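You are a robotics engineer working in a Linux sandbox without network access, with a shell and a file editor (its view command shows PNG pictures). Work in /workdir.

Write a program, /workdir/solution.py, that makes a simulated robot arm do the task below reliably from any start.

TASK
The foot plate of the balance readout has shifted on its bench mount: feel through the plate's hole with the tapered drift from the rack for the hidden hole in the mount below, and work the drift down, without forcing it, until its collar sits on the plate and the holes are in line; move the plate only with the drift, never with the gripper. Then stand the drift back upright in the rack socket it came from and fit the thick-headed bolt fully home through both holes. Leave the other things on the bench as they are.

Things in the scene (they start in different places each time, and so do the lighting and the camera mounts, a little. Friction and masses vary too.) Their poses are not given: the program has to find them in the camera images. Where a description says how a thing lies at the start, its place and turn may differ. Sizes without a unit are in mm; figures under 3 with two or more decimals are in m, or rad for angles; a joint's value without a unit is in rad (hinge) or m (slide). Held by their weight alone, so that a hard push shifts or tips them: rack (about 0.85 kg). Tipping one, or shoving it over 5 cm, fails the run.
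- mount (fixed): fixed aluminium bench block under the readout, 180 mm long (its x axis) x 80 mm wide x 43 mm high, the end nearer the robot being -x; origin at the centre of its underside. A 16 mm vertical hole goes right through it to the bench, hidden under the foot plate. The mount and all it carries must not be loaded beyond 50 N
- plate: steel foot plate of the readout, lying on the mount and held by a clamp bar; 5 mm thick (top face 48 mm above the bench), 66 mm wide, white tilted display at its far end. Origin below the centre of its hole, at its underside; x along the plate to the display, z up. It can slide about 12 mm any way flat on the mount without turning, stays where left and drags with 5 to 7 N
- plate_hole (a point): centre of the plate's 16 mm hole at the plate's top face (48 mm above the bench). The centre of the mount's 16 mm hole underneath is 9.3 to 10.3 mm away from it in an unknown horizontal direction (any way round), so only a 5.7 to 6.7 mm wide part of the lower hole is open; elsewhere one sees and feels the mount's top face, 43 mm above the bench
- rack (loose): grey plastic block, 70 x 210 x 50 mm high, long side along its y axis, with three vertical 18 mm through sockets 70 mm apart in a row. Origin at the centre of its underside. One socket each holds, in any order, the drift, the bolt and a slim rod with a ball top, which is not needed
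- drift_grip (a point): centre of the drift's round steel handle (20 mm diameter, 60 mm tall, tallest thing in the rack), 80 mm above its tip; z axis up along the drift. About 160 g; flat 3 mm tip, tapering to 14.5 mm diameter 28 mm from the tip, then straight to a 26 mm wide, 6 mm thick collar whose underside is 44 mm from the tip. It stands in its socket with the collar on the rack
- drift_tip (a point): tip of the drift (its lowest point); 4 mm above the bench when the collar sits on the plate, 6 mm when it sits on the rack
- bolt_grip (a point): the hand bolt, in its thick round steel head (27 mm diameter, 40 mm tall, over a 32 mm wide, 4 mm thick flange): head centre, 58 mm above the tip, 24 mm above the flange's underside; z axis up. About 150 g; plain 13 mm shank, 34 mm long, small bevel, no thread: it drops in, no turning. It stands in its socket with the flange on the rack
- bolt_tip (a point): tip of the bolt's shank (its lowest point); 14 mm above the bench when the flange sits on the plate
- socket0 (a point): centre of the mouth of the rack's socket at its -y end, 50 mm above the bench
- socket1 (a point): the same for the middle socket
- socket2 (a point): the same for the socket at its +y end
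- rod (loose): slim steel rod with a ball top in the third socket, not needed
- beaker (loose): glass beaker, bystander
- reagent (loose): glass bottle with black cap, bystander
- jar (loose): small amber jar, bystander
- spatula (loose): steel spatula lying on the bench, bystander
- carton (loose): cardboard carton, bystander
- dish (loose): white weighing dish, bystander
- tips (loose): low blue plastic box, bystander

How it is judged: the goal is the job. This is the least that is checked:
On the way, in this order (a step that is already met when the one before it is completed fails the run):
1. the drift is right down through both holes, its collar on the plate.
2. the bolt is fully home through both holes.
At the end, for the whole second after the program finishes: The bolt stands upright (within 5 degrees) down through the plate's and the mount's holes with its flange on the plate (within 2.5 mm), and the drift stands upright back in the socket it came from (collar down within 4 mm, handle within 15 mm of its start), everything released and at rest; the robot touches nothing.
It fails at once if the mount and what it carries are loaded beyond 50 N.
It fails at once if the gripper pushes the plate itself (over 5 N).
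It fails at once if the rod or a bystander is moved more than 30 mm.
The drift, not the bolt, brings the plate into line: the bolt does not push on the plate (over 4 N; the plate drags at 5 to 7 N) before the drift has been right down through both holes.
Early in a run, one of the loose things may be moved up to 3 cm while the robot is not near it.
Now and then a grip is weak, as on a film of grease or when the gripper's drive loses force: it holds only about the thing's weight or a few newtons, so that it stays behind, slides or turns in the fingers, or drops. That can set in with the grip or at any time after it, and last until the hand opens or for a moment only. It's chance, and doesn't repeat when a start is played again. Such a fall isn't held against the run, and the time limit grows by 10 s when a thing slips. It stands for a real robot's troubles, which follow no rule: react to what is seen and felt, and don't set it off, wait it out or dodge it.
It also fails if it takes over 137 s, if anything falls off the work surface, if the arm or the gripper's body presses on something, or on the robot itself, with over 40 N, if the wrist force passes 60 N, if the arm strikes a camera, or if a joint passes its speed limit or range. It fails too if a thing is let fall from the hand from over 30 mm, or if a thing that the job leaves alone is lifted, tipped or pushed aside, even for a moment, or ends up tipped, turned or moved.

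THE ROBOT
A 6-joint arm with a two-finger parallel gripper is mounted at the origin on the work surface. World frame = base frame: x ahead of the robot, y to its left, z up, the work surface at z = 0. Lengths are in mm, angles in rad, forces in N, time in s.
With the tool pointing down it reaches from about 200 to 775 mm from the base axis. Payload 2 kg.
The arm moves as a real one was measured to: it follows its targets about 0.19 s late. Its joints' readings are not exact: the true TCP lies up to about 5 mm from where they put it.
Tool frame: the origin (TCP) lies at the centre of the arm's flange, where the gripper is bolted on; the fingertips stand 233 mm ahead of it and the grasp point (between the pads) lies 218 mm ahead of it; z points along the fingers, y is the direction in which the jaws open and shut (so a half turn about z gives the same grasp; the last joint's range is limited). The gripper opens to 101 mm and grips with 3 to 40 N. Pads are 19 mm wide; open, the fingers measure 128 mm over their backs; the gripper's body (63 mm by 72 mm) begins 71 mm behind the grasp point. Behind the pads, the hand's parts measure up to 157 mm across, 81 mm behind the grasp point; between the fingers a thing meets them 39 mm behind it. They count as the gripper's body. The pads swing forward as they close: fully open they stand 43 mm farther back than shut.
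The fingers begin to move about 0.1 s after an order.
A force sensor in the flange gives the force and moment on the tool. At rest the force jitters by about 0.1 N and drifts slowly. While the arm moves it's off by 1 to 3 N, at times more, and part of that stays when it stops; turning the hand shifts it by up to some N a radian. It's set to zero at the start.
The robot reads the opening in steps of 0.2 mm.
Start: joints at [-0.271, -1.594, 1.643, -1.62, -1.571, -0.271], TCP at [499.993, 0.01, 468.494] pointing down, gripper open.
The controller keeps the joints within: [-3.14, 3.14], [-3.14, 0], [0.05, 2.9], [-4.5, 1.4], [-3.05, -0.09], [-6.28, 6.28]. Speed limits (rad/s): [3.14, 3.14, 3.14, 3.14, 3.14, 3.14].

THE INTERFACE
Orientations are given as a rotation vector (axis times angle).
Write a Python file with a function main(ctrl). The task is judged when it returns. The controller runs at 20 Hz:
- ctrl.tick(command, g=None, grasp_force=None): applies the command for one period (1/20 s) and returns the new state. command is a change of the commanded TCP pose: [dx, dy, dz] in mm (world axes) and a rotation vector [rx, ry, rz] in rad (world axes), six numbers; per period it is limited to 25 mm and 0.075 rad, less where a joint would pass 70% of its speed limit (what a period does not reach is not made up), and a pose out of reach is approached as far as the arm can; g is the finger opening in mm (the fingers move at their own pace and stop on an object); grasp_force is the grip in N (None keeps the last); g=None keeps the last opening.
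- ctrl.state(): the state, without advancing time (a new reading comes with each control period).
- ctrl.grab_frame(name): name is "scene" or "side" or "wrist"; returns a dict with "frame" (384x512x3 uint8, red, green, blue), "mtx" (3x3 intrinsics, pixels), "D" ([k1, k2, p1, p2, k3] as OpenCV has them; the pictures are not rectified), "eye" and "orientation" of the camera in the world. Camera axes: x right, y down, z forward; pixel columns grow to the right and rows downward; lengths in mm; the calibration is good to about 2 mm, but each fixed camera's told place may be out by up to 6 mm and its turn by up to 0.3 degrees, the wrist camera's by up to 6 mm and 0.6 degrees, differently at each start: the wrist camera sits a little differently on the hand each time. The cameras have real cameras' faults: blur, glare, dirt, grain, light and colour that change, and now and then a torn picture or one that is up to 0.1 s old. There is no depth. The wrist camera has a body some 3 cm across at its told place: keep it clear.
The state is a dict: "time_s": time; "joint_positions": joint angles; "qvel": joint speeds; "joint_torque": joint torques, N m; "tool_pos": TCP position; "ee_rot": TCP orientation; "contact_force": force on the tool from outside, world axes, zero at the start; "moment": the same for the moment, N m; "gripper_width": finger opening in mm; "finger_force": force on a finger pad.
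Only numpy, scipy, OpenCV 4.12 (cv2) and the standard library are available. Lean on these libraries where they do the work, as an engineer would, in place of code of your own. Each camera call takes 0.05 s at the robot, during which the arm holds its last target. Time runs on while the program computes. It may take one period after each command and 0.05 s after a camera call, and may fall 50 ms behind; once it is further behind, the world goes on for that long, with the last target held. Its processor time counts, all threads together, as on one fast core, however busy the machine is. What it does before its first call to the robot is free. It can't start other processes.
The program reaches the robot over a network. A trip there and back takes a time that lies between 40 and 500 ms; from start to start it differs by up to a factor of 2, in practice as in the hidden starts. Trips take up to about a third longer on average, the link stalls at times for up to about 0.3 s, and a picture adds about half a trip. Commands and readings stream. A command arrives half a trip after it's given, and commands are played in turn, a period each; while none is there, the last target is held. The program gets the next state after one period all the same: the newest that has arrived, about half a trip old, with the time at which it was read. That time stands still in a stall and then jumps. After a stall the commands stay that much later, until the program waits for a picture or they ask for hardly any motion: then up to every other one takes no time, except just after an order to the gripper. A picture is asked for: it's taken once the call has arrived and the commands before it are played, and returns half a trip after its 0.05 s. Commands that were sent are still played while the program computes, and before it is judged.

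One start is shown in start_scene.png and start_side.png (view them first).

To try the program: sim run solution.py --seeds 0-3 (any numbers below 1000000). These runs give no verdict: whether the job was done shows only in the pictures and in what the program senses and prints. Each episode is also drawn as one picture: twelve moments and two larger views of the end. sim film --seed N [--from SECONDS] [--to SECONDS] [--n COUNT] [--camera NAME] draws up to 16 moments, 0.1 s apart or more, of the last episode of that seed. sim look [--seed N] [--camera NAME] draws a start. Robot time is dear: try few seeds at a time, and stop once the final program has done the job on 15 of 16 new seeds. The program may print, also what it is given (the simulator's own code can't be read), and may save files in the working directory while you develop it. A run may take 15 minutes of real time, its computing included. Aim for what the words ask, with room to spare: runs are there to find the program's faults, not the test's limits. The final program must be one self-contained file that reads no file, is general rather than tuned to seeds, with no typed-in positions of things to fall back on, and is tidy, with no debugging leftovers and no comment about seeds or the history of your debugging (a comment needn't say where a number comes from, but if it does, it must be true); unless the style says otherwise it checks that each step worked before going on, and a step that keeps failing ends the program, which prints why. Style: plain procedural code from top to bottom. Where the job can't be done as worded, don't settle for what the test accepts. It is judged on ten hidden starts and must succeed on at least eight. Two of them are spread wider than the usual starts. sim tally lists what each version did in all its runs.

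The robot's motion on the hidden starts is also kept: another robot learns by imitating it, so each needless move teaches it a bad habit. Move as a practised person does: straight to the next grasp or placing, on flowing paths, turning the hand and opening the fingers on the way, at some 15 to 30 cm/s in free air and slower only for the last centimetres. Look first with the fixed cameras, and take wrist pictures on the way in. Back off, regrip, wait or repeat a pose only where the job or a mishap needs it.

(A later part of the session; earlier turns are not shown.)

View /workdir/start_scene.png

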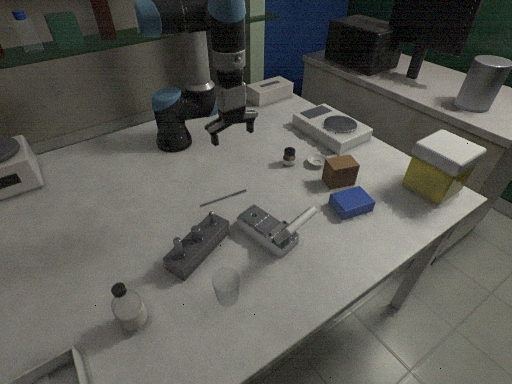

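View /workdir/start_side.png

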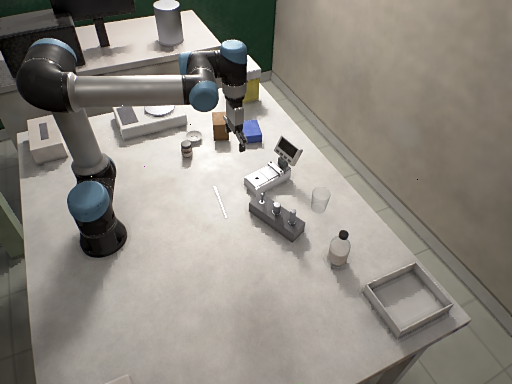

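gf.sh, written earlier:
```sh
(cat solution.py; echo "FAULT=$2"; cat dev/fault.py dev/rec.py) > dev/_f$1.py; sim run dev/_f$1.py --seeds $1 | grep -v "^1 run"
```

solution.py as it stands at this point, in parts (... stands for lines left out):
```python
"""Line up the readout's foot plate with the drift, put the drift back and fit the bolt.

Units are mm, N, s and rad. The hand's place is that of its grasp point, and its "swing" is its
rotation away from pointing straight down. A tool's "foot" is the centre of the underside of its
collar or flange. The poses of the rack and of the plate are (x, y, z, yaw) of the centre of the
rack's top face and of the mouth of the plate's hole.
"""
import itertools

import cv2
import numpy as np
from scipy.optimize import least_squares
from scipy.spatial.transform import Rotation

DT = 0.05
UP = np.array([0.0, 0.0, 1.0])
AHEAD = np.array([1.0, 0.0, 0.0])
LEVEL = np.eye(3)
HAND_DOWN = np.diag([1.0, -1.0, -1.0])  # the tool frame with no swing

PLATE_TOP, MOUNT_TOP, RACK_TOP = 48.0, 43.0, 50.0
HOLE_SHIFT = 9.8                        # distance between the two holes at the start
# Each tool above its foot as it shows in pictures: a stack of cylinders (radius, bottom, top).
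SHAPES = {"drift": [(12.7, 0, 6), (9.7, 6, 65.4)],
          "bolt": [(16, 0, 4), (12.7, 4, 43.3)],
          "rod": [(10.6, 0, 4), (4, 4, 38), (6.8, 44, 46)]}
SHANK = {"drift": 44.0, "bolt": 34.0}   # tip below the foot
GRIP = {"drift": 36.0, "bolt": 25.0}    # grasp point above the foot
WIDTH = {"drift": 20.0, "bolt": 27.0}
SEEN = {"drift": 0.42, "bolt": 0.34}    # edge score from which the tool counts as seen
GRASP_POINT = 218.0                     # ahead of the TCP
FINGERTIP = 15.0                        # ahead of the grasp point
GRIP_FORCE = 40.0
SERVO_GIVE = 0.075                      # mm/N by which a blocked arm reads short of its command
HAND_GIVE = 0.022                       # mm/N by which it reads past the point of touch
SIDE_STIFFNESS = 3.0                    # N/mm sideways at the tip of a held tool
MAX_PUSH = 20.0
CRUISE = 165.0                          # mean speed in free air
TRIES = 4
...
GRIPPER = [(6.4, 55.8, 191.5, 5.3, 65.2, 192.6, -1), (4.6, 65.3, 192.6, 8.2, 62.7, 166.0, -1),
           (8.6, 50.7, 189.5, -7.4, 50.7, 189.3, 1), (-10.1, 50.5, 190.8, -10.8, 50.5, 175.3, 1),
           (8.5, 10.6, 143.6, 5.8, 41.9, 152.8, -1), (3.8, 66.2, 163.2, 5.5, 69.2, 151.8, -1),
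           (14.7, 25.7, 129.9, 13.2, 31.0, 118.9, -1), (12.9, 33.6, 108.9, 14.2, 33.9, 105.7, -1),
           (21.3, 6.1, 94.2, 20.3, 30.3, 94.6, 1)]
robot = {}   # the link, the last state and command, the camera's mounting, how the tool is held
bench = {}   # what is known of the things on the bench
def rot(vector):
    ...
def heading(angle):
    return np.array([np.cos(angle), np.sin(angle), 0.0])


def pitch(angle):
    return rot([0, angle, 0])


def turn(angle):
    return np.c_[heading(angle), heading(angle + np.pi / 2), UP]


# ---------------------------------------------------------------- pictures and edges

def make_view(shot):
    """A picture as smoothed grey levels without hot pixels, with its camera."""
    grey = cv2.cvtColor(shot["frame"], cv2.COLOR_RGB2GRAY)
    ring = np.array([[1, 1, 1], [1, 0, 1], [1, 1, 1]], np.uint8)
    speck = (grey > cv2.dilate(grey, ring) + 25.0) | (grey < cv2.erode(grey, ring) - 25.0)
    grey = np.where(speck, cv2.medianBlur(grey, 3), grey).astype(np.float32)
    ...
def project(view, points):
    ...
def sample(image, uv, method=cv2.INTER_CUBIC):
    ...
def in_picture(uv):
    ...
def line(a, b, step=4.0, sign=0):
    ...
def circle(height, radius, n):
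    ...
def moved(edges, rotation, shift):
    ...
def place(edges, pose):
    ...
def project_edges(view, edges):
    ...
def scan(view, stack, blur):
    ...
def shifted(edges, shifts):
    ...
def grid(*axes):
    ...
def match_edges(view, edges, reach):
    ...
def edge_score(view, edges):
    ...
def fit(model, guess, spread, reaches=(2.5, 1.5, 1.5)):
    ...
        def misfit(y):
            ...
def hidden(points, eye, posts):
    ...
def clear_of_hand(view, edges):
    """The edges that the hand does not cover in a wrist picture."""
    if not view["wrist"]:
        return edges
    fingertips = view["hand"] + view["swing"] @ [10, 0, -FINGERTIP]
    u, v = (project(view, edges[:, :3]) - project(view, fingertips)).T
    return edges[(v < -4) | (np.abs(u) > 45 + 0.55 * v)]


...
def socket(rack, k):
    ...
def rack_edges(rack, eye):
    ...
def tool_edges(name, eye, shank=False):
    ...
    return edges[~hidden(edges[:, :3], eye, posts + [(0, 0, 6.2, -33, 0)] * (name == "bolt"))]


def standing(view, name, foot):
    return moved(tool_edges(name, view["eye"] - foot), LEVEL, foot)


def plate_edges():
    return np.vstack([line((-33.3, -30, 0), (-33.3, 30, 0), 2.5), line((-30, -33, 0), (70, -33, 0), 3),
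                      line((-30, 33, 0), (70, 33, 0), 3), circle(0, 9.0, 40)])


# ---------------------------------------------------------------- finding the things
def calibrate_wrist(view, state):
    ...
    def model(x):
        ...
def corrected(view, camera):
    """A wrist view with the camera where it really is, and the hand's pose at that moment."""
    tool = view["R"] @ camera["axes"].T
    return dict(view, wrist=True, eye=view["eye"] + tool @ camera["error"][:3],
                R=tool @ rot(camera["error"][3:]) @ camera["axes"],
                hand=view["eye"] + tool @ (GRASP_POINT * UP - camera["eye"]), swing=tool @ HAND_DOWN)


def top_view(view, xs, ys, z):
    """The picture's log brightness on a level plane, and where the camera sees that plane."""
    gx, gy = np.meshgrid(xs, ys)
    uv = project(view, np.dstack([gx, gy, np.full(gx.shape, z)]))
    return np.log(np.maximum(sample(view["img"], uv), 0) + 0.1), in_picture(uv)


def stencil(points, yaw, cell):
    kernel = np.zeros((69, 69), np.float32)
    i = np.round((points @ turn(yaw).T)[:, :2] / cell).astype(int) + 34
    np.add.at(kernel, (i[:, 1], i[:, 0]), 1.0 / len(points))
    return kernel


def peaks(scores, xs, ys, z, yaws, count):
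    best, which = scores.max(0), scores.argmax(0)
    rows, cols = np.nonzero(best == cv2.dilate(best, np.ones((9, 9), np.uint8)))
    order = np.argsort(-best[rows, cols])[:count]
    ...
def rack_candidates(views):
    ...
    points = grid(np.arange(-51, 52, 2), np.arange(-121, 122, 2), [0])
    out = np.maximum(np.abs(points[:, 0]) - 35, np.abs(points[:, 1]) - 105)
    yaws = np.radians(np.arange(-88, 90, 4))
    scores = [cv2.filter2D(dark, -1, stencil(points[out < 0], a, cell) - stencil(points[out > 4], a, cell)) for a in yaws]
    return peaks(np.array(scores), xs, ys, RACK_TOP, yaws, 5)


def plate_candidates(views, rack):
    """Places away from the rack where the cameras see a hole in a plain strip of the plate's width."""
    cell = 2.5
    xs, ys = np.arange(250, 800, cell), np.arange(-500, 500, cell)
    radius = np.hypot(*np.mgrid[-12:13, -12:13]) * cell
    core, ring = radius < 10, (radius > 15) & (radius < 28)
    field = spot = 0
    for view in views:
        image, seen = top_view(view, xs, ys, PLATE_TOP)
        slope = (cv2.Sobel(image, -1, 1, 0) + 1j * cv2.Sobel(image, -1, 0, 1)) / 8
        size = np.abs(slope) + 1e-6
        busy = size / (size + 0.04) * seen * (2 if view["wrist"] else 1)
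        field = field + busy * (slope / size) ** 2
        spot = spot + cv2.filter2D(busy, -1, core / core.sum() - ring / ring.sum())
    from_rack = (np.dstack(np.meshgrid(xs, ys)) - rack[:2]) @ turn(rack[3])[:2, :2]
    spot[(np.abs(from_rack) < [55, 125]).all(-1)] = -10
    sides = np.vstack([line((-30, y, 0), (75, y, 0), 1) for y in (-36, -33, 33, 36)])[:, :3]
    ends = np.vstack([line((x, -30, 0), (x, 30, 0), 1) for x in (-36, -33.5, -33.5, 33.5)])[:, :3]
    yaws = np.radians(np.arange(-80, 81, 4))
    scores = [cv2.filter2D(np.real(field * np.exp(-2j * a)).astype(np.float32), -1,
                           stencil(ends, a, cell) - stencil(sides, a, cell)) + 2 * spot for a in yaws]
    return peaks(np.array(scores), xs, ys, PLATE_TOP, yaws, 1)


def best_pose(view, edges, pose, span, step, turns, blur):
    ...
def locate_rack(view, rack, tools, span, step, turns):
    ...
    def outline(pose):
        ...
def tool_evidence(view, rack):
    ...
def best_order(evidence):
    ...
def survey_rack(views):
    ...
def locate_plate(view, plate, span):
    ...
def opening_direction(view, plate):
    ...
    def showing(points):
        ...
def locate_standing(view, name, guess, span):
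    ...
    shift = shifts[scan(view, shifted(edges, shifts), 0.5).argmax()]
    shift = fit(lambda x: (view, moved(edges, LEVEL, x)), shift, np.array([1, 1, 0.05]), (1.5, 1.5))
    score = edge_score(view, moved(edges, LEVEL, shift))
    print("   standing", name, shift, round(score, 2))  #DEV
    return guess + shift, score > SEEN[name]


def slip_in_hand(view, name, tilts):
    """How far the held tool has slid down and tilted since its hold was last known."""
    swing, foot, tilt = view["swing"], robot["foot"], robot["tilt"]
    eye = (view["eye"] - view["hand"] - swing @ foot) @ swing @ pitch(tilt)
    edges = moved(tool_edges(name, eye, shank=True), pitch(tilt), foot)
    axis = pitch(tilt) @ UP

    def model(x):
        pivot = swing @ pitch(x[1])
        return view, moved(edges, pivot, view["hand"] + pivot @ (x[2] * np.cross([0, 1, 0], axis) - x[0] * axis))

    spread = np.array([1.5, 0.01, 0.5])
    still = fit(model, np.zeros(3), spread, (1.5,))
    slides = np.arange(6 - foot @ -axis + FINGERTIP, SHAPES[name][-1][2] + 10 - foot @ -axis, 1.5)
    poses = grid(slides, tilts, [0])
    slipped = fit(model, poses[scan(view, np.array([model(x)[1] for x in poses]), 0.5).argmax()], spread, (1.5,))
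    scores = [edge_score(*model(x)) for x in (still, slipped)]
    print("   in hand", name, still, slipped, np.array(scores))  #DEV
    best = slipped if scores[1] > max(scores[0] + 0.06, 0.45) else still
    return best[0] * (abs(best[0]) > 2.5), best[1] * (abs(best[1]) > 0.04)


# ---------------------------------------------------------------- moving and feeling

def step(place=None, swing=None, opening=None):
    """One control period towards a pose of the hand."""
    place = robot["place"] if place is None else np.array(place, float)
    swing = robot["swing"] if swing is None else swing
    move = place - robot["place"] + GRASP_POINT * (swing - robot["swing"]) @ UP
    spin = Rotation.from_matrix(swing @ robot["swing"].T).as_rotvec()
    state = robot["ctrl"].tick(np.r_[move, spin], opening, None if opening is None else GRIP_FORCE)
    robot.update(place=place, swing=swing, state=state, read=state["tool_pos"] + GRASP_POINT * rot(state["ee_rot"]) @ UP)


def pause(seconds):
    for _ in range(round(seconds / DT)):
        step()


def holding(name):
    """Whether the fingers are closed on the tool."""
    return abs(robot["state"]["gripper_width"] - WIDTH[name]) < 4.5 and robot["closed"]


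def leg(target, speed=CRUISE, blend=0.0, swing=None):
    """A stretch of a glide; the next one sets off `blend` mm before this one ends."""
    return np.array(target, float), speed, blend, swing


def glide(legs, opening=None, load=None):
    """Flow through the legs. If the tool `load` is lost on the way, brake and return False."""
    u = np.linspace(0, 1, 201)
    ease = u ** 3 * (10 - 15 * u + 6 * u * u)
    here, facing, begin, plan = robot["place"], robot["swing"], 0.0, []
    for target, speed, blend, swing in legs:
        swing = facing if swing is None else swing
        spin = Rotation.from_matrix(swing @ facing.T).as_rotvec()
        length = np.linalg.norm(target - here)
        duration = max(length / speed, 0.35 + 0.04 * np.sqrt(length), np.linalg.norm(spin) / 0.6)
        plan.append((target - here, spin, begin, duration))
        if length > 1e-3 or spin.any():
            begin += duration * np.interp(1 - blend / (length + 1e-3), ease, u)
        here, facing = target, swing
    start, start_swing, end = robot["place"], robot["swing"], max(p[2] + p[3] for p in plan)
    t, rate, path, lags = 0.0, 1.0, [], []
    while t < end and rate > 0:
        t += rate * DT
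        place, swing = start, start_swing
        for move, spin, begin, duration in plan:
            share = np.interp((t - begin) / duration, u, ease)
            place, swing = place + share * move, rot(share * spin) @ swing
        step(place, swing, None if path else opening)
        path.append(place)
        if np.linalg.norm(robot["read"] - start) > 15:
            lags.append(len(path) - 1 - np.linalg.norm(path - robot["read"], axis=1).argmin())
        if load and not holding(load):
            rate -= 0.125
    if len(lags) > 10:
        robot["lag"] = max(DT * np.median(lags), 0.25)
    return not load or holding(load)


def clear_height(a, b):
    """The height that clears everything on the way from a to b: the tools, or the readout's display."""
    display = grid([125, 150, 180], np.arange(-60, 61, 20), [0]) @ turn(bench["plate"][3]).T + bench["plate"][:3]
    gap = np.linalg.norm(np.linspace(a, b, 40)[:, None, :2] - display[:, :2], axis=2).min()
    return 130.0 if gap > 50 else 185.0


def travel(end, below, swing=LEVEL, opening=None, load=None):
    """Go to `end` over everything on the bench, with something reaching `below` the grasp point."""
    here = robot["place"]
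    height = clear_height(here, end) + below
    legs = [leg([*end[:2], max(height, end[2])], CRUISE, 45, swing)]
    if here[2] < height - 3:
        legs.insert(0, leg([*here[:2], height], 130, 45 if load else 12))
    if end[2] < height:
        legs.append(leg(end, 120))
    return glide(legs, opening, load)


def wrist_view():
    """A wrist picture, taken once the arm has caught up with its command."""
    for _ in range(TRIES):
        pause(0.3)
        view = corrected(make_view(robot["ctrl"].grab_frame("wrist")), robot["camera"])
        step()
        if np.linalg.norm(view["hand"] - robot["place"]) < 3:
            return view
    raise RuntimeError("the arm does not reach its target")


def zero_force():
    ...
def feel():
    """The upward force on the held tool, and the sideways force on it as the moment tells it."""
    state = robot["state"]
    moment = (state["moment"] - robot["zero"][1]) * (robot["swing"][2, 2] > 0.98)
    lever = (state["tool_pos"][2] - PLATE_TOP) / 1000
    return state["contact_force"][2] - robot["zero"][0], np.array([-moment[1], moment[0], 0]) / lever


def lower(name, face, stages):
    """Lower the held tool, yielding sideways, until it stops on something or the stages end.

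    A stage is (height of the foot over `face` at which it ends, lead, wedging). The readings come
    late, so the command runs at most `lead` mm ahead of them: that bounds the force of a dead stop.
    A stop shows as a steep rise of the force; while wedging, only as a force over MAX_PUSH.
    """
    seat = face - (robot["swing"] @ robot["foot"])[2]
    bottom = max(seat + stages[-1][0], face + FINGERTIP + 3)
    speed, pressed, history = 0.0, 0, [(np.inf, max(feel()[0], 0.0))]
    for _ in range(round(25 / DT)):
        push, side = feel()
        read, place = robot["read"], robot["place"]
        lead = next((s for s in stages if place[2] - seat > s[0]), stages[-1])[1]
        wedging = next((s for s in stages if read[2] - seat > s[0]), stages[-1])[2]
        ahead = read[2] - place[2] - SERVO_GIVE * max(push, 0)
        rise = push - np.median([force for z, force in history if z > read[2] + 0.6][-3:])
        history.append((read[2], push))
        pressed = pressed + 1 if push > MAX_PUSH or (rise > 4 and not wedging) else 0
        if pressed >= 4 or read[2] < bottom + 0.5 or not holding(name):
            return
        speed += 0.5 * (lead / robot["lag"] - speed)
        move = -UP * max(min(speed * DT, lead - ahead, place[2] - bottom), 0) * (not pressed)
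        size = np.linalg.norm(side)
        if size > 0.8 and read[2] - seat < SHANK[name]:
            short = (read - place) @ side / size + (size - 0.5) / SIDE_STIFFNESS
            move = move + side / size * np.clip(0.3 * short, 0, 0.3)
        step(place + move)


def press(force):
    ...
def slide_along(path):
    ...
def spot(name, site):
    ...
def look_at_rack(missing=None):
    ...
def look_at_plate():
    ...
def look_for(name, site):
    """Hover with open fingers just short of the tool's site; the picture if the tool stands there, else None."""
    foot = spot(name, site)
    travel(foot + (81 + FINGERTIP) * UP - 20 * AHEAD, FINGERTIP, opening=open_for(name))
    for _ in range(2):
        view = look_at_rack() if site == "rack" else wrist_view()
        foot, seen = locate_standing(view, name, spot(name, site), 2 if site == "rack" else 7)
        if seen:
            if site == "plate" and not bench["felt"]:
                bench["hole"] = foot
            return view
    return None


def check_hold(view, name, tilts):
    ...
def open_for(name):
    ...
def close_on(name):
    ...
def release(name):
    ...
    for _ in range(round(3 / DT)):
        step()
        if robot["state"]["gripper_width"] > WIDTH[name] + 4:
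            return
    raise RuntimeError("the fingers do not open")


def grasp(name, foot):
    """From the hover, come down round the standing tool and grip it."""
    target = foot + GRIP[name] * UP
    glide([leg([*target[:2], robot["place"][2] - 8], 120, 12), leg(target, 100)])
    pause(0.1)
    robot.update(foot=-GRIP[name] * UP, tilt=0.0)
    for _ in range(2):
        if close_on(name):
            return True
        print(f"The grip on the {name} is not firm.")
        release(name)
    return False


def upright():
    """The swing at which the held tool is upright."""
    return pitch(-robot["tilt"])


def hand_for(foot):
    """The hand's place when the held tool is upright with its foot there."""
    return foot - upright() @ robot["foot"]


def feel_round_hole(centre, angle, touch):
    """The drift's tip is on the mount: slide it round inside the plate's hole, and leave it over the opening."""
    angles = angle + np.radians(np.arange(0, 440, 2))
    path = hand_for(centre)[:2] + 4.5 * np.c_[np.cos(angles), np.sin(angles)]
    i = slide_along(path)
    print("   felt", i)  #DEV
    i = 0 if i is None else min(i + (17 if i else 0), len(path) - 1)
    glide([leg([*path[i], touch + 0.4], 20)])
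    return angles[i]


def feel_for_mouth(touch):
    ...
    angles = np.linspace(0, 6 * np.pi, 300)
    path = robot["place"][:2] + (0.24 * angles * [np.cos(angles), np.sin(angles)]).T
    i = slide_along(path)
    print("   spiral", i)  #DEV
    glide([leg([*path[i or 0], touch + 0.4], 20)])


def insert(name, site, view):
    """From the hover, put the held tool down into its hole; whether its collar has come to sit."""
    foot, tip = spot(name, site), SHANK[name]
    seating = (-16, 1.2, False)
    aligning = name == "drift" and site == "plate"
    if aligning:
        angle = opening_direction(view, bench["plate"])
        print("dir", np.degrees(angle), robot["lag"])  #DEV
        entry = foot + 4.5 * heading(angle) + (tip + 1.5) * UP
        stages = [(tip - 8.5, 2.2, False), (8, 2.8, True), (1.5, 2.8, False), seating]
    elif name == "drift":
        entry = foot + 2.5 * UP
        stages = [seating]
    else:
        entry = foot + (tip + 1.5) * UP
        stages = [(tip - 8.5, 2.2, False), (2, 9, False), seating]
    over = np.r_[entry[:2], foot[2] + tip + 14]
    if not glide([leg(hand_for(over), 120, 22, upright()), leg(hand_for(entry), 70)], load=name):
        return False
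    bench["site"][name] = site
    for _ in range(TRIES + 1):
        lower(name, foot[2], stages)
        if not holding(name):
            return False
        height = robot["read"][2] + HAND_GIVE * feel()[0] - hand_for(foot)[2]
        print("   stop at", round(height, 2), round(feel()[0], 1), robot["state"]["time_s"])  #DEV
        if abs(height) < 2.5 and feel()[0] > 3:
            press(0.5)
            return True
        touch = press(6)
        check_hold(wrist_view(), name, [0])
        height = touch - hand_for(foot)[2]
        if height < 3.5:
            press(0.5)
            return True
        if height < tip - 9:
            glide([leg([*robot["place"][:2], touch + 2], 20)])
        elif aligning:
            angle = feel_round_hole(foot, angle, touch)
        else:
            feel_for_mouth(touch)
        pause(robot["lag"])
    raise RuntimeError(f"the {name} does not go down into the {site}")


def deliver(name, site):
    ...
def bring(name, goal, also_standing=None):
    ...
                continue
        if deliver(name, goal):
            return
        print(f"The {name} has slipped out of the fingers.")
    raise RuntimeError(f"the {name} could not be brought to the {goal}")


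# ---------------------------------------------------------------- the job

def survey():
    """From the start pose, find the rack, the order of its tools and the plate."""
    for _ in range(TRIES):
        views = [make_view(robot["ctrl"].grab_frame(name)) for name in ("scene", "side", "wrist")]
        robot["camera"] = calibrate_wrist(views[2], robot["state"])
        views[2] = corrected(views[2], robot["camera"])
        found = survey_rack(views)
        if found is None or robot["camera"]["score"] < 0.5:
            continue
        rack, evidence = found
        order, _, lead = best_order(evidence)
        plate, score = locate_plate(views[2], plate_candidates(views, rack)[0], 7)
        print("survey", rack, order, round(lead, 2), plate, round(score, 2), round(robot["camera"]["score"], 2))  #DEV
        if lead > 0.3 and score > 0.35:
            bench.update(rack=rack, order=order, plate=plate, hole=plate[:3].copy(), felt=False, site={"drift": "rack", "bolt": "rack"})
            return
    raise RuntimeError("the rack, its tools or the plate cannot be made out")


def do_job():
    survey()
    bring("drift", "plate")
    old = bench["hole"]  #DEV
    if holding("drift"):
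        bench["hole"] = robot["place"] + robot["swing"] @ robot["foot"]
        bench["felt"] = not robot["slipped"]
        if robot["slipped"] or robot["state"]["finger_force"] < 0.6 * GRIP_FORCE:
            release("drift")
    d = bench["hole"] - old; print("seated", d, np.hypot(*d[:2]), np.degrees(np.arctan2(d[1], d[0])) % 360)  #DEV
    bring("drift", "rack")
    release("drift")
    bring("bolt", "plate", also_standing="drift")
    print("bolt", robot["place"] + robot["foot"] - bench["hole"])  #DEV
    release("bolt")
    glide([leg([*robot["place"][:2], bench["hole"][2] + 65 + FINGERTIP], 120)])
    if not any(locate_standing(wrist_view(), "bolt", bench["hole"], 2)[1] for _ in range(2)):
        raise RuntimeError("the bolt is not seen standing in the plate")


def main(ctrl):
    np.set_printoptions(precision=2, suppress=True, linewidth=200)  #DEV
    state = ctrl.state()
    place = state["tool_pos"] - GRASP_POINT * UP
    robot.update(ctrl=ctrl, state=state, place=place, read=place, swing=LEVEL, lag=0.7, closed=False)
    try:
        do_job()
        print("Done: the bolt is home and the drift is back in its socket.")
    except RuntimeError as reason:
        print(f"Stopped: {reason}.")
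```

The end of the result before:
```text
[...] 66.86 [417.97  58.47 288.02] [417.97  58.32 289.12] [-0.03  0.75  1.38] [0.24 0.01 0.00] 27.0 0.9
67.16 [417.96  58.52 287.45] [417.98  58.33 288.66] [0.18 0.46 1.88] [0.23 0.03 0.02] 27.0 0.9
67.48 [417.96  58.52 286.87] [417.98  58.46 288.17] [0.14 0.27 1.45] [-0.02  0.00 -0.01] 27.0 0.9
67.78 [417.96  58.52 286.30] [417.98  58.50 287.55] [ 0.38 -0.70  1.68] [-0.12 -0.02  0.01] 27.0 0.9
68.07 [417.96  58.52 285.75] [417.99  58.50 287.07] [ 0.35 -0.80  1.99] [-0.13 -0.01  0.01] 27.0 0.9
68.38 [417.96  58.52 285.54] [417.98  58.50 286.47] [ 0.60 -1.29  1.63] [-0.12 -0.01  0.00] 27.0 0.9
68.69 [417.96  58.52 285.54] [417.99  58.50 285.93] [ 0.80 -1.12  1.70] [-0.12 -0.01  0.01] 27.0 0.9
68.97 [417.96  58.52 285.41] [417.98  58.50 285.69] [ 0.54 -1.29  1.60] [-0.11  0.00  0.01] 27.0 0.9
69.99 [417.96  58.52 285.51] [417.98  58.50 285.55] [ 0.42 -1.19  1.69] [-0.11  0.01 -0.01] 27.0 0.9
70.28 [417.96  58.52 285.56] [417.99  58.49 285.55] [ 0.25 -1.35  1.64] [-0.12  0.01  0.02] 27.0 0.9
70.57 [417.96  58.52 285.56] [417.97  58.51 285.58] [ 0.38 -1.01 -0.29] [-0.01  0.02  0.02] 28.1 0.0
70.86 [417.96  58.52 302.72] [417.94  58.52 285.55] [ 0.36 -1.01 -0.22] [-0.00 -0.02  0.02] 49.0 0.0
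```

```bash
cd /workdir; cp solution.py dev/v2.py; python3 - <<'E'
s=open('solution.py').read()
def rep(a,b,n=1):
    global s
    assert s.count(a)>=1,a
    if n==1: assert s.count(a)==1,a
    s=s.replace(a,b)
def between(a,b,new):
    global s
    i=s.index(a); j=s.index(b,i); s=s[:i]+new+s[j:]
rep('''Units are mm, N, s and rad. The hand's place is that of its grasp point, and its "swing" is its
rotation away from pointing straight down. A tool's "foot" is the centre of the underside of its
collar or flange. The poses of the rack and of the plate are (x, y, z, yaw) of the centre of the
rack's top face and of the mouth of the plate's hole.
''','''Units are mm, N, s and rad. The hand's "place" is that of its grasp point, and its "swing" is
(yaw, pitch) from pointing straight down. A tool's "foot" is the centre of the underside of its
collar or flange. The poses of the rack and of the plate are (x, y, z, yaw) of the centre of the
rack's top face and of the mouth of the plate's hole.
''')
rep('''HAND_DOWN = np.diag([1.0, -1.0, -1.0])  # the tool frame with no swing
''','''NO_SWING = np.zeros(2)
HAND_DOWN = np.diag([1.0, -1.0, -1.0])  # the tool frame with no swing
''')
rep('''SHANK = {''','''# Half of each tool's outline from the side, as strokes from (radius, height) to (radius, height).
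PROFILES = {"drift": [(0, 66, 9, 66), (10, 65, 10, 7), (13, 0, 8, 0), (7.2, -1, 7.2, -16), (7.2, -16, 1.5, -44)],
            "bolt": [(0, 44, 12, 44), (13.5, 43, 13.5, 5), (16, 0, 7, 0), (6.5, -1, 6.5, -33), (6, -34, 0, -34)]}
# Blocks round the rack and the readout, in their own frames: x from, x to, half width, height.
BLOCKS = {"rack": [(-35, 35, 105, 52), (-16, 16, 90, 118)],
          "plate": [(-45, 150, 48, 50), (80, 150, 48, 72), (120, 185, 64, 170)]}
SHANK = {''')
rep('''def turn(angle):
    return np.c_[heading(angle), heading(angle + np.pi / 2), UP]
''','''def turn(angle):
    return np.c_[heading(angle), heading(angle + np.pi / 2), UP]


def axes_of(swing):
    return turn(swing[0]) @ pitch(swing[1])
''')
rep('view["swing"] @ [10','view["axes"] @ [10'); rep('swing=tool @ HAND_DOWN','axes=tool @ HAND_DOWN')
rep('''def plate_edges():''','''def lying(view, name, pose):
    """The outline of a tool lying with its foot at pose[:3] and its tip towards the yaw pose[3]."""
    axis = axes_of([pose[3], -np.pi / 2 - LYING_SLOPE]) @ UP
    across = np.cross(axis, view["eye"] - pose[:3])
    across /= np.linalg.norm(across)
    return np.vstack([line(pose[:3] + h0 * axis + side * r0 * across, pose[:3] + h1 * axis + side * r1 * across, 2.5)
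                      for r0, h0, r1, h1 in PROFILES[name] for side in (-1, 1)])


def skyline(points, margin):
    """The height of the rack or the readout under each point, with their outlines grown by a margin."""
    heights = np.zeros(len(points))
    for thing, blocks in BLOCKS.items():
        x, y, _ = ((points - bench[thing][:3]) @ turn(bench[thing][3])).T
        for x0, x1, half, top in blocks:
            inside = (x > x0 - margin) & (x < x1 + margin) & (np.abs(y) < half + margin)
            heights = np.maximum(heights, top * inside)
    return heights


def plate_edges():''')
rep('''SEEN = {''','''LYING_SLOPE = 0.055                     # a lying tool rests on its collar and the end of its handle
SEEN = {''')
rep('''def stencil(points, yaw, cell):
    kernel = np.zeros((69, 69), np.float32)
    i = np.round((points @ turn(yaw).T)[:, :2] / cell).astype(int) + 34
    np.add.at(kernel, (i[:, 1], i[:, 0]), 1.0 / len(points))
    return kernel
''','''def edge_field(view, xs, ys, z):
    """The picture's edges on a level plane: their strength, turned by twice the angle of their normal."""
    image, seen = top_view(view, xs, ys, z)
    slope = (cv2.Sobel(image, -1, 1, 0) + 1j * cv2.Sobel(image, -1, 0, 1)) / 8
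    size = np.abs(slope) + 1e-6
    return size / (size + 0.04) * seen * (slope / size) ** 2


def stencil(points, yaw, cell, weights=1.0):
    kernel = np.zeros((69, 69), np.float32)
    i = np.round((points @ turn(yaw).T)[:, :2] / cell).astype(int) + 34
    np.add.at(kernel, (i[:, 1], i[:, 0]), weights / len(points))
    return kernel
''')
between('''        image, seen = top_view(view, xs, ys, PLATE_TOP)''','''    from_rack =''','''        edges = edge_field(view, xs, ys, PLATE_TOP) * (2 if view["wrist"] else 1)
        field = field + edges
        spot = spot + cv2.filter2D(np.abs(edges), -1, core / core.sum() - ring / ring.sum())
''')
rep("field = spot = 0","field = hole = 0"); rep("spot = spot + cv2","hole = hole + cv2"); rep("    spot[(np.abs","    hole[(np.abs"); rep("+ 2 * spot for","+ 2 * hole for")
rep("def plate_candidates(views, rack):\n    \"\"\"Places away","def plate_guess(views, rack):\n    \"\"\"The place away"); rep("PLATE_TOP, yaws, 1)","PLATE_TOP, yaws, 1)[0]"); rep("plate_candidates(views, rack)[0]","plate_guess(views, rack)")
between("def slip_in_hand","# ---------------------------------------------------------------- moving",'''def locate_lying(view, name, centre, span):
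    """The pose of the tool if it is seen lying on the open bench within `span` of `centre`, else None."""
    cell = 2.5
    xs, ys = (np.arange(c - span - 70, c + span + 70, cell) for c in centre[:2])
    z = bench["rack"][2] - RACK_TOP + SHAPES[name][0][0] - 1
    field = edge_field(view, xs, ys, z - 1)
    outline = lying({"eye": UP}, name, np.zeros(4))
    yaws = np.radians(np.arange(-180, 180, 5))
    scores = []
    for yaw in yaws:
        normal = -np.exp(2j * (yaw + np.arctan2(outline[:, 4], outline[:, 3])))
        scores.append(sum(cv2.filter2D(part(field).astype(np.float32), -1, stencil(outline[:, :3], yaw, cell, part(normal)))
                          for part in (np.real, np.imag)))
    best, best_score = None, 0.42
    for guess in peaks(np.array(scores), xs, ys, z, yaws, 25):
        sight = np.linspace(guess[:3], view["eye"], 60)
        if np.any(sight[:, 2] < skyline(sight, 0)) or np.abs(guess[:2] - centre[:2]).max() > span:
            continue
        pose = fit(lambda x: (view, lying(view, name, x)), guess, np.array([3, 3, 0.05, 0.1]), (2.5, 1.5))
        score = edge_score(view, lying(view, name, pose))
        print("   lying", pose, round(score, 2)) if score > 0.35 else 0  #DEV
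        if score > best_score:
            best, best_score = pose, score
    return best


def slip_in_hand(view, name, tilts):
    """How far the held tool has slid down and tilted since its hold was last known."""
    foot, lean = robot["foot"], pitch(robot["tilt"])
    eye = (view["eye"] - view["hand"] - view["axes"] @ foot) @ view["axes"] @ lean
    edges = moved(tool_edges(name, eye, shank=True), lean, foot)

    def model(x):
        slide, tilt, sideways = x
        pivot = view["axes"] @ pitch(tilt)
        return view, moved(edges, pivot, view["hand"] + pivot @ lean @ [sideways, 0, -slide])

    spread = np.array([1.5, 0.01, 0.5])
    still = fit(model, np.zeros(3), spread, (1.5,))
    grips = np.arange(SHAPES[name][0][2] + FINGERTIP - 1, SHAPES[name][-1][2] + 10, 1.5)
    poses = grid(grips + foot @ lean @ UP, tilts, [0])
    slipped = fit(model, poses[scan(view, np.array([model(x)[1] for x in poses]), 0.5).argmax()], spread, (1.5,))
    clearly = edge_score(*model(slipped)) > max(edge_score(*model(still)) + 0.08, 0.36)
    print("   in hand", name, still, slipped, np.array([edge_score(*model(x)) for x in (still, slipped)]))  #DEV
    slide, tilt, _ = slipped if clearly else still
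    return slide * (abs(slide) > 2.5), tilt * (abs(tilt) > 0.04)


''')
between("def step(","def pause(",'''def step(place=None, swing=None, opening=None):
    """One control period towards a pose of the hand."""
    place = robot["place"] if place is None else np.array(place, float)
    swing = robot["swing"] if swing is None else swing
    old, new = axes_of(robot["swing"]), axes_of(swing)
    move = place - robot["place"] + GRASP_POINT * (new - old) @ UP
    spin = Rotation.from_matrix(new @ old.T).as_rotvec()
    state = robot["ctrl"].tick(np.r_[move, spin], opening, None if opening is None else GRIP_FORCE)
    read = state["tool_pos"] + GRASP_POINT * rot(state["ee_rot"]) @ UP
    robot.update(place=place, swing=swing, state=state, read=read)


''')
between("def glide(","def wrist_view",'''def glide(legs, opening=None, load=None):
    """Flow through the legs. If the tool `load` is lost on the way, brake and return False."""
    u = np.linspace(0, 1, 201)
    ease = u ** 3 * (10 - 15 * u + 6 * u * u)
    start = here = np.r_[robot["place"], robot["swing"]]
    begin, plan = 0.0, []
    for target, speed, blend, swing in legs:
        move = np.r_[target, here[3:] if swing is None else swing] - here
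        length, angle = np.linalg.norm(move[:3]), np.linalg.norm(move[3:])
        duration = max(length / speed + angle / 1.2, 0.35 + 0.04 * np.sqrt(length), angle / 0.6)
        plan.append((move, begin, duration))
        begin += duration * np.interp(1 - blend / (length + GRASP_POINT * angle + 1e-6), ease, u)
        here = here + move
    end = max(begin + duration for _, begin, duration in plan)
    t, rate, path, lags = 0.0, 1.0, [], []
    while t < end and rate > 0:
        t += rate * DT
        pose = start + sum(move * np.interp((t - begin) / duration, u, ease) for move, begin, duration in plan)
        step(pose[:3], pose[3:], None if path else opening)
        path.append(pose[:3])
        if np.linalg.norm(robot["read"] - start[:3]) > 15 and not pose[3:].any():
            lags.append(len(path) - 1 - np.linalg.norm(path - robot["read"], axis=1).argmin())
        if load and not holding(load):
            rate -= 0.125
    if len(lags) > 10:
        robot["lag"] = max(DT * np.median(lags), 0.25)
    return not load or holding(load)


def travel(end, below, swing=NO_SWING, opening=None, load=None):
    """Go to `end` over everything on the bench, with something reaching `below` the grasp point."""
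    here = robot["place"]
    height = max(skyline(np.linspace(here, end, 50), 45).max(), 118) + 12 + below
    if np.abs(swing - robot["swing"]).max() > 0.5:
        height = max(height, 220)
    legs = [leg([*end[:2], max(height, end[2])], CRUISE, 45, swing)]
    if here[2] < height - 3:
        legs.insert(0, leg([*here[:2], height], 130, 45 if load else 12))
    if end[2] < height:
        legs.append(leg(end, 120))
    return glide(legs, opening, load)


''')
rep('(robot["swing"][2, 2] > 0.98)','(abs(robot["swing"][1]) < 0.2)')
rep('seat = face - (robot["swing"] @ robot["foot"])[2]','seat = face - (axes_of(robot["swing"]) @ robot["foot"])[2]')
rep('if size > 0.8 and read[2] - seat < SHANK[name]:','if size > 0.8 and 2 < read[2] - seat < SHANK[name]:')
rep('''            if site == "plate" and not bench["felt"]:
                bench["hole"] = foot
''','''            if site == "plate":
                bench["hole"] = foot
''')
between("def grasp(","def feel_round_hole",'''def grasp(name, target):
    """From the hover, come down round the tool and grip it; whether the grip is firm."""
    glide([leg([*target[:2], robot["place"][2] - 8], 120, 12), leg(target, 100)])
    pause(0.1)
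    for _ in range(2):
        if close_on(name):
            return True
        print(f"The grip on the {name} is not firm.")
        release(name)
    return False


def take_standing(name, site):
    robot.update(foot=-GRIP[name] * UP, tilt=0.0, yaw=0.0)
    return grasp(name, spot(name, site) + GRIP[name] * UP)


def take_lying(name, near):
    """Find the fallen tool and grip it with the hand leaning 45 degrees, so that it can be stood upright."""
    travel(np.r_[near[:2], 250] - 90 * AHEAD, FINGERTIP, opening=open_for(name))
    pose = locate_lying(wrist_view(), name, near, 220)
    if pose is None:
        raise RuntimeError(f"the {name} has fallen and is not seen on the open bench")
    hover = None
    for _ in range(2):
        swing = np.array([pose[3], -np.pi / 4])
        target = pose[:3] - GRIP[name] * heading(pose[3]) + (21.5 - SHAPES[name][0][0]) * UP
        underside = np.array([[0, 35, -15], [-15, 50, 45], [-18, 50, 90], [-31, 36, 140], [-60, 60, 290]])
        corners = target + np.vstack([underside * [1, side, 1] for side in (-1, 0, 1)]) @ axes_of(swing).T
        if np.any(corners[:, 2] < skyline(corners, 2)):
            raise RuntimeError(f"the {name} has fallen too close to the rack or the readout to be gripped")
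        if hover is None:
            hover = target + 70 * UP
            travel(hover, FINGERTIP, swing)
            pose = locate_lying(wrist_view(), name, pose, 30)
            if pose is None:
                return False
            pose[3] = swing[0] + (pose[3] - swing[0] + np.pi) % (2 * np.pi) - np.pi
    travel(target + 50 * UP, -100, swing)
    base = np.arctan2(bench["rack"][1], bench["rack"][0])
    outward = np.clip(base, bench["rack"][3] - 0.35, bench["rack"][3] + 0.35)
    robot.update(foot=(pose[:3] - target) @ axes_of(swing), tilt=-np.pi / 4 - LYING_SLOPE,
                 yaw=outward + np.pi * (1 if swing[0] > outward else -1))
    return grasp(name, target)


def upright():
    """The swing at which the held tool is upright."""
    return np.array([robot["yaw"], -robot["tilt"]])


def hand_for(foot):
    """The hand's place when the held tool is upright with its foot there."""
    return foot - axes_of(upright()) @ robot["foot"]


''')
between("def insert(","# ---------------------------------------------------------------- the job",'''def push_home(name, site, stages, angle=None):
    """Lower the held tool until its collar sits, feeling for the hole if it stops short; False if it is lost."""
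    foot = spot(name, site)
    for _ in range(TRIES + 1):
        lower(name, foot[2], stages)
        if not holding(name):
            return False
        height = robot["read"][2] + HAND_GIVE * feel()[0] - hand_for(foot)[2]
        print("   stop at", round(height, 2), round(feel()[0], 1), robot["state"]["time_s"])  #DEV
        if abs(height) < 2.2 and feel()[0] > 3:
            press(0.5)
            return True
        touch = press(6)
        check_hold(wrist_view(), name, [0])
        height = touch - hand_for(foot)[2]
        if height < (3.5 if abs(robot["tilt"]) < 0.2 else 7):
            robot["slipped"] = True
            press(0.5)
            return True
        if height < SHANK[name] - 9:
            glide([leg([*robot["place"][:2], touch + 2], 20)])
        elif angle is None:
            feel_for_mouth(touch)
        else:
            angle = feel_round_hole(foot, angle, touch)
        pause(robot["lag"])
    raise RuntimeError(f"the {name} does not go down into the {site}")


def insert(name, site, view):
    """From the hover, put the held tool down into its hole; False if it is lost."""
    foot, tip, angle = spot(name, site), SHANK[name], None
    if name == "bolt":
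        entry = foot + (tip + 1.5) * UP
        stages = [(tip - 8.5, 2.2, False), (2, 9, False), SEATING]
    elif site == "plate":
        angle = opening_direction(view, bench["plate"])
        print("dir", np.degrees(angle), robot["lag"])  #DEV
        entry = foot + 4.5 * heading(angle) + (tip + 1.5) * UP
        stages = [(tip - 8.5, 2.2, False), (8, 2.8, True), (1.5, 2.8, False), SEATING]
    else:
        entry = foot + (tip - 12 if robot["slipped"] or robot["tilt"] else 2.5) * UP
        stages = [(3, 2.8, False), SEATING]
    over = np.r_[entry[:2], foot[2] + tip + 14]
    if not glide([leg(hand_for(over), 120, 22, upright()), leg(hand_for(entry), 70)], load=name):
        return False
    bench["site"][name] = site
    return push_home(name, site, stages, angle)


def deliver(name, site):
    """Carry the held tool to a site and put it in; False if it is lost on the way."""
    above, short = (42, 45) if site == "plate" else (70, 25)
    end = hand_for(spot(name, site) + (above + SHANK[name]) * UP - short * AHEAD)
    if not travel(end, hand_for(SHANK[name] * UP)[2], upright(), load=name):
        return False
    view = look_at_plate() if site == "plate" else look_at_rack(missing=name)
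    if not holding(name):
        return False
    zero_force()
    check_hold(view, name, np.radians(np.arange(-24, 25, 2)))
    return insert(name, site, view)


def bring(name, goal, also_standing=None):
    """Take the tool from where it is and seat it at the goal, taking it again if it is lost."""
    lost_near = spot(name, bench["site"][name])
    for _ in range(2 * TRIES):
        if not holding(name):
            site = bench["site"][name]
            view = look_for(name, site)
            if view is None:
                print(f"The {name} has fallen.")
                if take_lying(name, lost_near) and deliver(name, "rack"):
                    release(name)
                lost_near = robot["read"]
                continue
            if site == goal:
                return
            if also_standing and not locate_standing(view, also_standing, spot(also_standing, "rack"), 3)[1]:
                bring(also_standing, "rack")
                also_standing = None
                continue
            if not take_standing(name, site):
                continue
        if deliver(name, goal):
            return
        print(f"The {name} has slipped out of the fingers.")
        lost_near = robot["read"]
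    raise RuntimeError(f"the {name} could not be brought to the {goal}")


def confirm_drift():
    """Note where the seated drift says the holes are; after a slip, grip it afresh and press it home first."""
    for _ in range(TRIES):
        if holding("drift"):
            foot = robot["place"] + axes_of(robot["swing"]) @ robot["foot"]
            d = foot - bench["hole"]; print("seated", d, np.hypot(*d[:2]), np.degrees(np.arctan2(d[1], d[0])) % 360)  #DEV
            if not robot["slipped"] and robot["state"]["finger_force"] > 0.6 * GRIP_FORCE:
                bench.update(hole=foot, felt=True)
                return
            bench["hole"][:2] = foot[:2]
            release("drift")
        if look_for("drift", "plate") is not None:
            zero_force()
            if take_standing("drift", "plate"):
                push_home("drift", "plate", [(-3, 1.5, True)])
    raise RuntimeError("the drift cannot be confirmed to sit on the plate")


''')
between("def do_job","def main",'''def do_job():
    survey()
    bring("drift", "plate")
    confirm_drift()
    bring("drift", "rack")
    release("drift")
    bring("bolt", "plate", also_standing="drift")
    print("bolt", robot["place"] + robot["foot"] - bench["hole"])  #DEV
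    release("bolt")
    glide([leg([*robot["place"][:2], bench["hole"][2] + 65 + FINGERTIP], 120)])
    if not any(locate_standing(wrist_view(), "bolt", bench["hole"], 2)[1] for _ in range(2)):
        raise RuntimeError("the bolt is not seen standing in the plate")


''')
rep("swing=LEVEL, lag","swing=NO_SWING, lag")
rep('''TRIES = 4
''','''SEATING = (-16, 1.2, False)             # the last stage of lowering a tool: see lower()
TRIES = 4
''')
# tidier fallen-tool pick
between("def take_lying","def upright",'''def grip_on_lying(name, pose):
    """The place and swing that grip a lying tool with the hand leaning 45 degrees over its handle."""
    swing = np.array([pose[3], -np.pi / 4])
    place = pose[:3] - GRIP[name] * heading(pose[3]) + (21.5 - SHAPES[name][0][0]) * UP
    underside = np.array([[0, 35, -15], [-15, 50, 45], [-18, 50, 90], [-31, 36, 140], [-60, 60, 290]])
    corners = place + np.vstack([underside * [1, side, 1] for side in (-1, 0, 1)]) @ axes_of(swing).T
    if np.any(corners[:, 2] < skyline(corners, 2)):
        raise RuntimeError(f"the {name} has fallen too close to the rack or the readout to be gripped")
    return place, swing


def take_lying(name, near):
    """Find the fallen tool and grip it so that leaning the hand the other way stands it upright."""
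    travel(np.r_[near[:2], 250] - 90 * AHEAD, FINGERTIP, opening=open_for(name))
    pose = locate_lying(wrist_view(), name, near, 220)
    if pose is None:
        raise RuntimeError(f"the {name} has fallen and is not seen on the open bench")
    place, swing = grip_on_lying(name, pose)
    travel(place + 70 * UP, FINGERTIP, swing)
    pose = locate_lying(wrist_view(), name, pose, 30)
    if pose is None:
        return False
    pose[3] = swing[0] + (pose[3] - swing[0] + np.pi) % (2 * np.pi) - np.pi
    place, swing = grip_on_lying(name, pose)
    rack = bench["rack"]
    outward = np.clip(np.arctan2(rack[1], rack[0]), rack[3] - 0.35, rack[3] + 0.35)
    robot.update(foot=(pose[:3] - place) @ axes_of(swing), tilt=swing[1] - LYING_SLOPE,
                 yaw=outward + np.copysign(np.pi, swing[0] - outward))
    return grasp(name, place, swing, 45)


''')
rep('''def grasp(name, target):
    """From the hover, come down round the tool and grip it; whether the grip is firm."""
    glide([leg([*target[:2], robot["place"][2] - 8], 120, 12), leg(target, 100)])''','''def grasp(name, place, swing, speed):
    """From the hover, come down round the tool and grip it; whether the grip is firm."""
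    glide([leg([*place[:2], robot["place"][2] - 8], 120, 12, swing), leg(place, speed)])''')
rep("spot(name, site) + GRIP[name] * UP)","spot(name, site) + GRIP[name] * UP, NO_SWING, 100)")
open('solution.py','w').write(s)
E
sh dev/gf.sh 19 "{'grip':[(1,50,56,24)]}" >o2 & sh dev/gf.sh 20 "{'grip':[(1,66,72,24)]}" > o3 & wait; cat o2 o3
```

```text
seed 19: stopped at 17.74 s: the program stopped with an error, or used up its computing time (17.74 s, 1.03 s of it while the program computed)
  peaks (forces smoothed over 0.04 s; joint_speed as a share of its limit): {'wrist_N': 5.02, 'joint_speed': 0.16}
  printed:
    Traceback (most recent call last):
      File "/workdir/dev/_f19.py", line 1047, in main
        try: _main(_ty.SimpleNamespace(tick=tick,grab_frame=grab,state=ctrl.state))
             ~~~~~^^^^^^^^^^^^^^^^^^^^^^^^^^^^^^^^^^^^^^^^^^^^^^^^^^^^^^^^^^^^^^^^^
      File "/workdir/dev/_f19.py", line 1037, in main
        _main2(_ty2.SimpleNamespace(tick=tick,grab_frame=ctrl.grab_frame,state=ctrl.state))
        ~~~~~~^^^^^^^^^^^^^^^^^^^^^^^^^^^^^^^^^^^^^^^^^^^^^^^^^^^^^^^^^^^^^^^^^^^^^^^^^^^^^
      File "/workdir/dev/_f19.py", line 1006, in main
        do_job()
        ~~~~~~^^
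      File "/workdir/dev/_f19.py", line 988, in do_job
        bring("drift", "plate")
        ~~~~~^^^^^^^^^^^^^^^^^^
      File "/workdir/dev/_f19.py", line 928, in bring
        if take_lying(name, lost_near) and deliver(name, "rack"):
           ~~~~~~~~~~^^^^^^^^^^^^^^^^^
      File "/workdir/dev/_f19.py", line 808, in take_lying
        pose = locate_lying(wrist_view(), name, near, 220)
      File "/workdir/dev/_f19.py", line 502, in locate_lying
        pose = fit(lambda x: (view, lying(view, name, x)), guess, np.array([3, 3, 0.05, 0.1]), (2.5, 1.5))
      File "/workdir/dev/_f19.py", line 200, in fit
        x = least_squares(misfit, x, ftol=1e-4, max_nfev=8).x
            ~~~~~~~~~~~~~^^^^^^^^^^^^^^^^^^^^^^^^^^^^^^^^^^
      File "/workdir/dev/_f19.py", line 197, in misfit
        r = ((project(view, edges[:, :3]) - found) * normal).sum(1) / (0.3 * reach)
              ~~~~~~~~~~~~~~~~~~~~~~~~~~~~^~~~~~~
    ValueError: operands could not be broadcast together with shapes (90,2) (88,2) 
    survey [ 603.5  -312.93   49.7    -0.  ] {'drift': 2, 'bolt': 0, 'rod': 1} 1.19 [625.17 153.41  48.04  -0.31] 0.72 0.82
    rack [ 603.99 -316.57   51.98   -0.01] 0.6 [ 0.49 -3.64  2.28 -0.01] 4.8
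       standing drift [-0.84  0.51  0.  ] 0.58
    ## fault 24 8.3917
    The drift has slipped out of the fingers.
    rack [ 604.17 -316.6    52.14   -0.02] 0.57 [ 0.18 -0.03  0.16 -0.  ] 13.0333
       standing drift [ 2.39 -1.63 -0.  ] 0.29
    rack [ 604.13 -316.6    52.14   -0.02] 0.56 [-0.03 -0.    0.   -0.  ] 14.1333
       standing drift [ 2.57 -0.48 -0.  ] 0.28
    The drift has fallen.
    log 1159404
seed 19 drawn, picture: /workdir/pics/film_46_19.png
seed 20: stopped at 17.11 s: the program stopped with an error, or used up its computing time (17.11 s, 1.14 s of it while the program computed)
  peaks (forces smoothed over 0.04 s; joint_speed as a share of its limit): {'wrist_N': 4.96, 'joint_speed': 0.2}
  printed:
    Traceback (most recent call last):
      File "/workdir/dev/_f20.py", line 1047, in main
        try: _main(_ty.SimpleNamespace(tick=tick,grab_frame=grab,state=ctrl.state))
             ~~~~~^^^^^^^^^^^^^^^^^^^^^^^^^^^^^^^^^^^^^^^^^^^^^^^^^^^^^^^^^^^^^^^^^
      File "/workdir/dev/_f20.py", line 1037, in main
        _main2(_ty2.SimpleNamespace(tick=tick,grab_frame=ctrl.grab_frame,state=ctrl.state))
        ~~~~~~^^^^^^^^^^^^^^^^^^^^^^^^^^^^^^^^^^^^^^^^^^^^^^^^^^^^^^^^^^^^^^^^^^^^^^^^^^^^^
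      File "/workdir/dev/_f20.py", line 1006, in main
        do_job()
        ~~~~~~^^
      File "/workdir/dev/_f20.py", line 988, in do_job
        bring("drift", "plate")
        ~~~~~^^^^^^^^^^^^^^^^^^
      File "/workdir/dev/_f20.py", line 928, in bring
        if take_lying(name, lost_near) and deliver(name, "rack"):
           ~~~~~~~~~~^^^^^^^^^^^^^^^^^
      File "/workdir/dev/_f20.py", line 808, in take_lying
        pose = locate_lying(wrist_view(), name, near, 220)
      File "/workdir/dev/_f20.py", line 502, in locate_lying
        pose = fit(lambda x: (view, lying(view, name, x)), guess, np.array([3, 3, 0.05, 0.1]), (2.5, 1.5))
      File "/workdir/dev/_f20.py", line 200, in fit
        x = least_squares(misfit, x, ftol=1e-4, max_nfev=8).x
            ~~~~~~~~~~~~~^^^^^^^^^^^^^^^^^^^^^^^^^^^^^^^^^^
      File "/workdir/dev/_f20.py", line 197, in misfit
        r = ((project(view, edges[:, :3]) - found) * normal).sum(1) / (0.3 * reach)
              ~~~~~~~~~~~~~~~~~~~~~~~~~~~~^~~~~~~
    ValueError: operands could not be broadcast together with shapes (88,2) (90,2) 
    survey [ 482.47 -193.42   49.99   -0.16] {'drift': 2, 'bolt': 1, 'rod': 0} 1.36 [515.24 113.41  48.05   0.01] 0.66 0.81
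    rack [ 480.   -193.14   51.24   -0.17] 0.62 [-2.46  0.28  1.26 -0.01] 4.25
       standing drift [-0.48  0.48 -0.  ] 0.65
    ## fault 24 9.3083
    plate [514.44 112.92  49.35   0.01] 0.69 [-0.8  -0.48  0.1 ] 9.4083
       in hand drift [ 0.54 -0.   -0.33] [ 0.43  0.   -0.29] [0.68 0.68]
    dir 340.0 0.6000000000000001
    The drift has slipped out of the fingers.
    rack [ 480.07 -193.41   51.2    -0.17] 0.55 [ 0.07 -0.26 -0.05 -0.  ] 13.05
       standing drift [ 1.77  1.19 -0.  ] 0.25
    rack [ 480.08 -193.4    51.18   -0.17] 0.55 [ 0.01  0.01 -0.02 -0.  ] 14.1583
       standing drift [ 1.83  0.83 -0.  ] 0.25
    The drift has fallen.
    log 1143594
seed 20 drawn, picture: /workdir/pics/film_47_20.png
```

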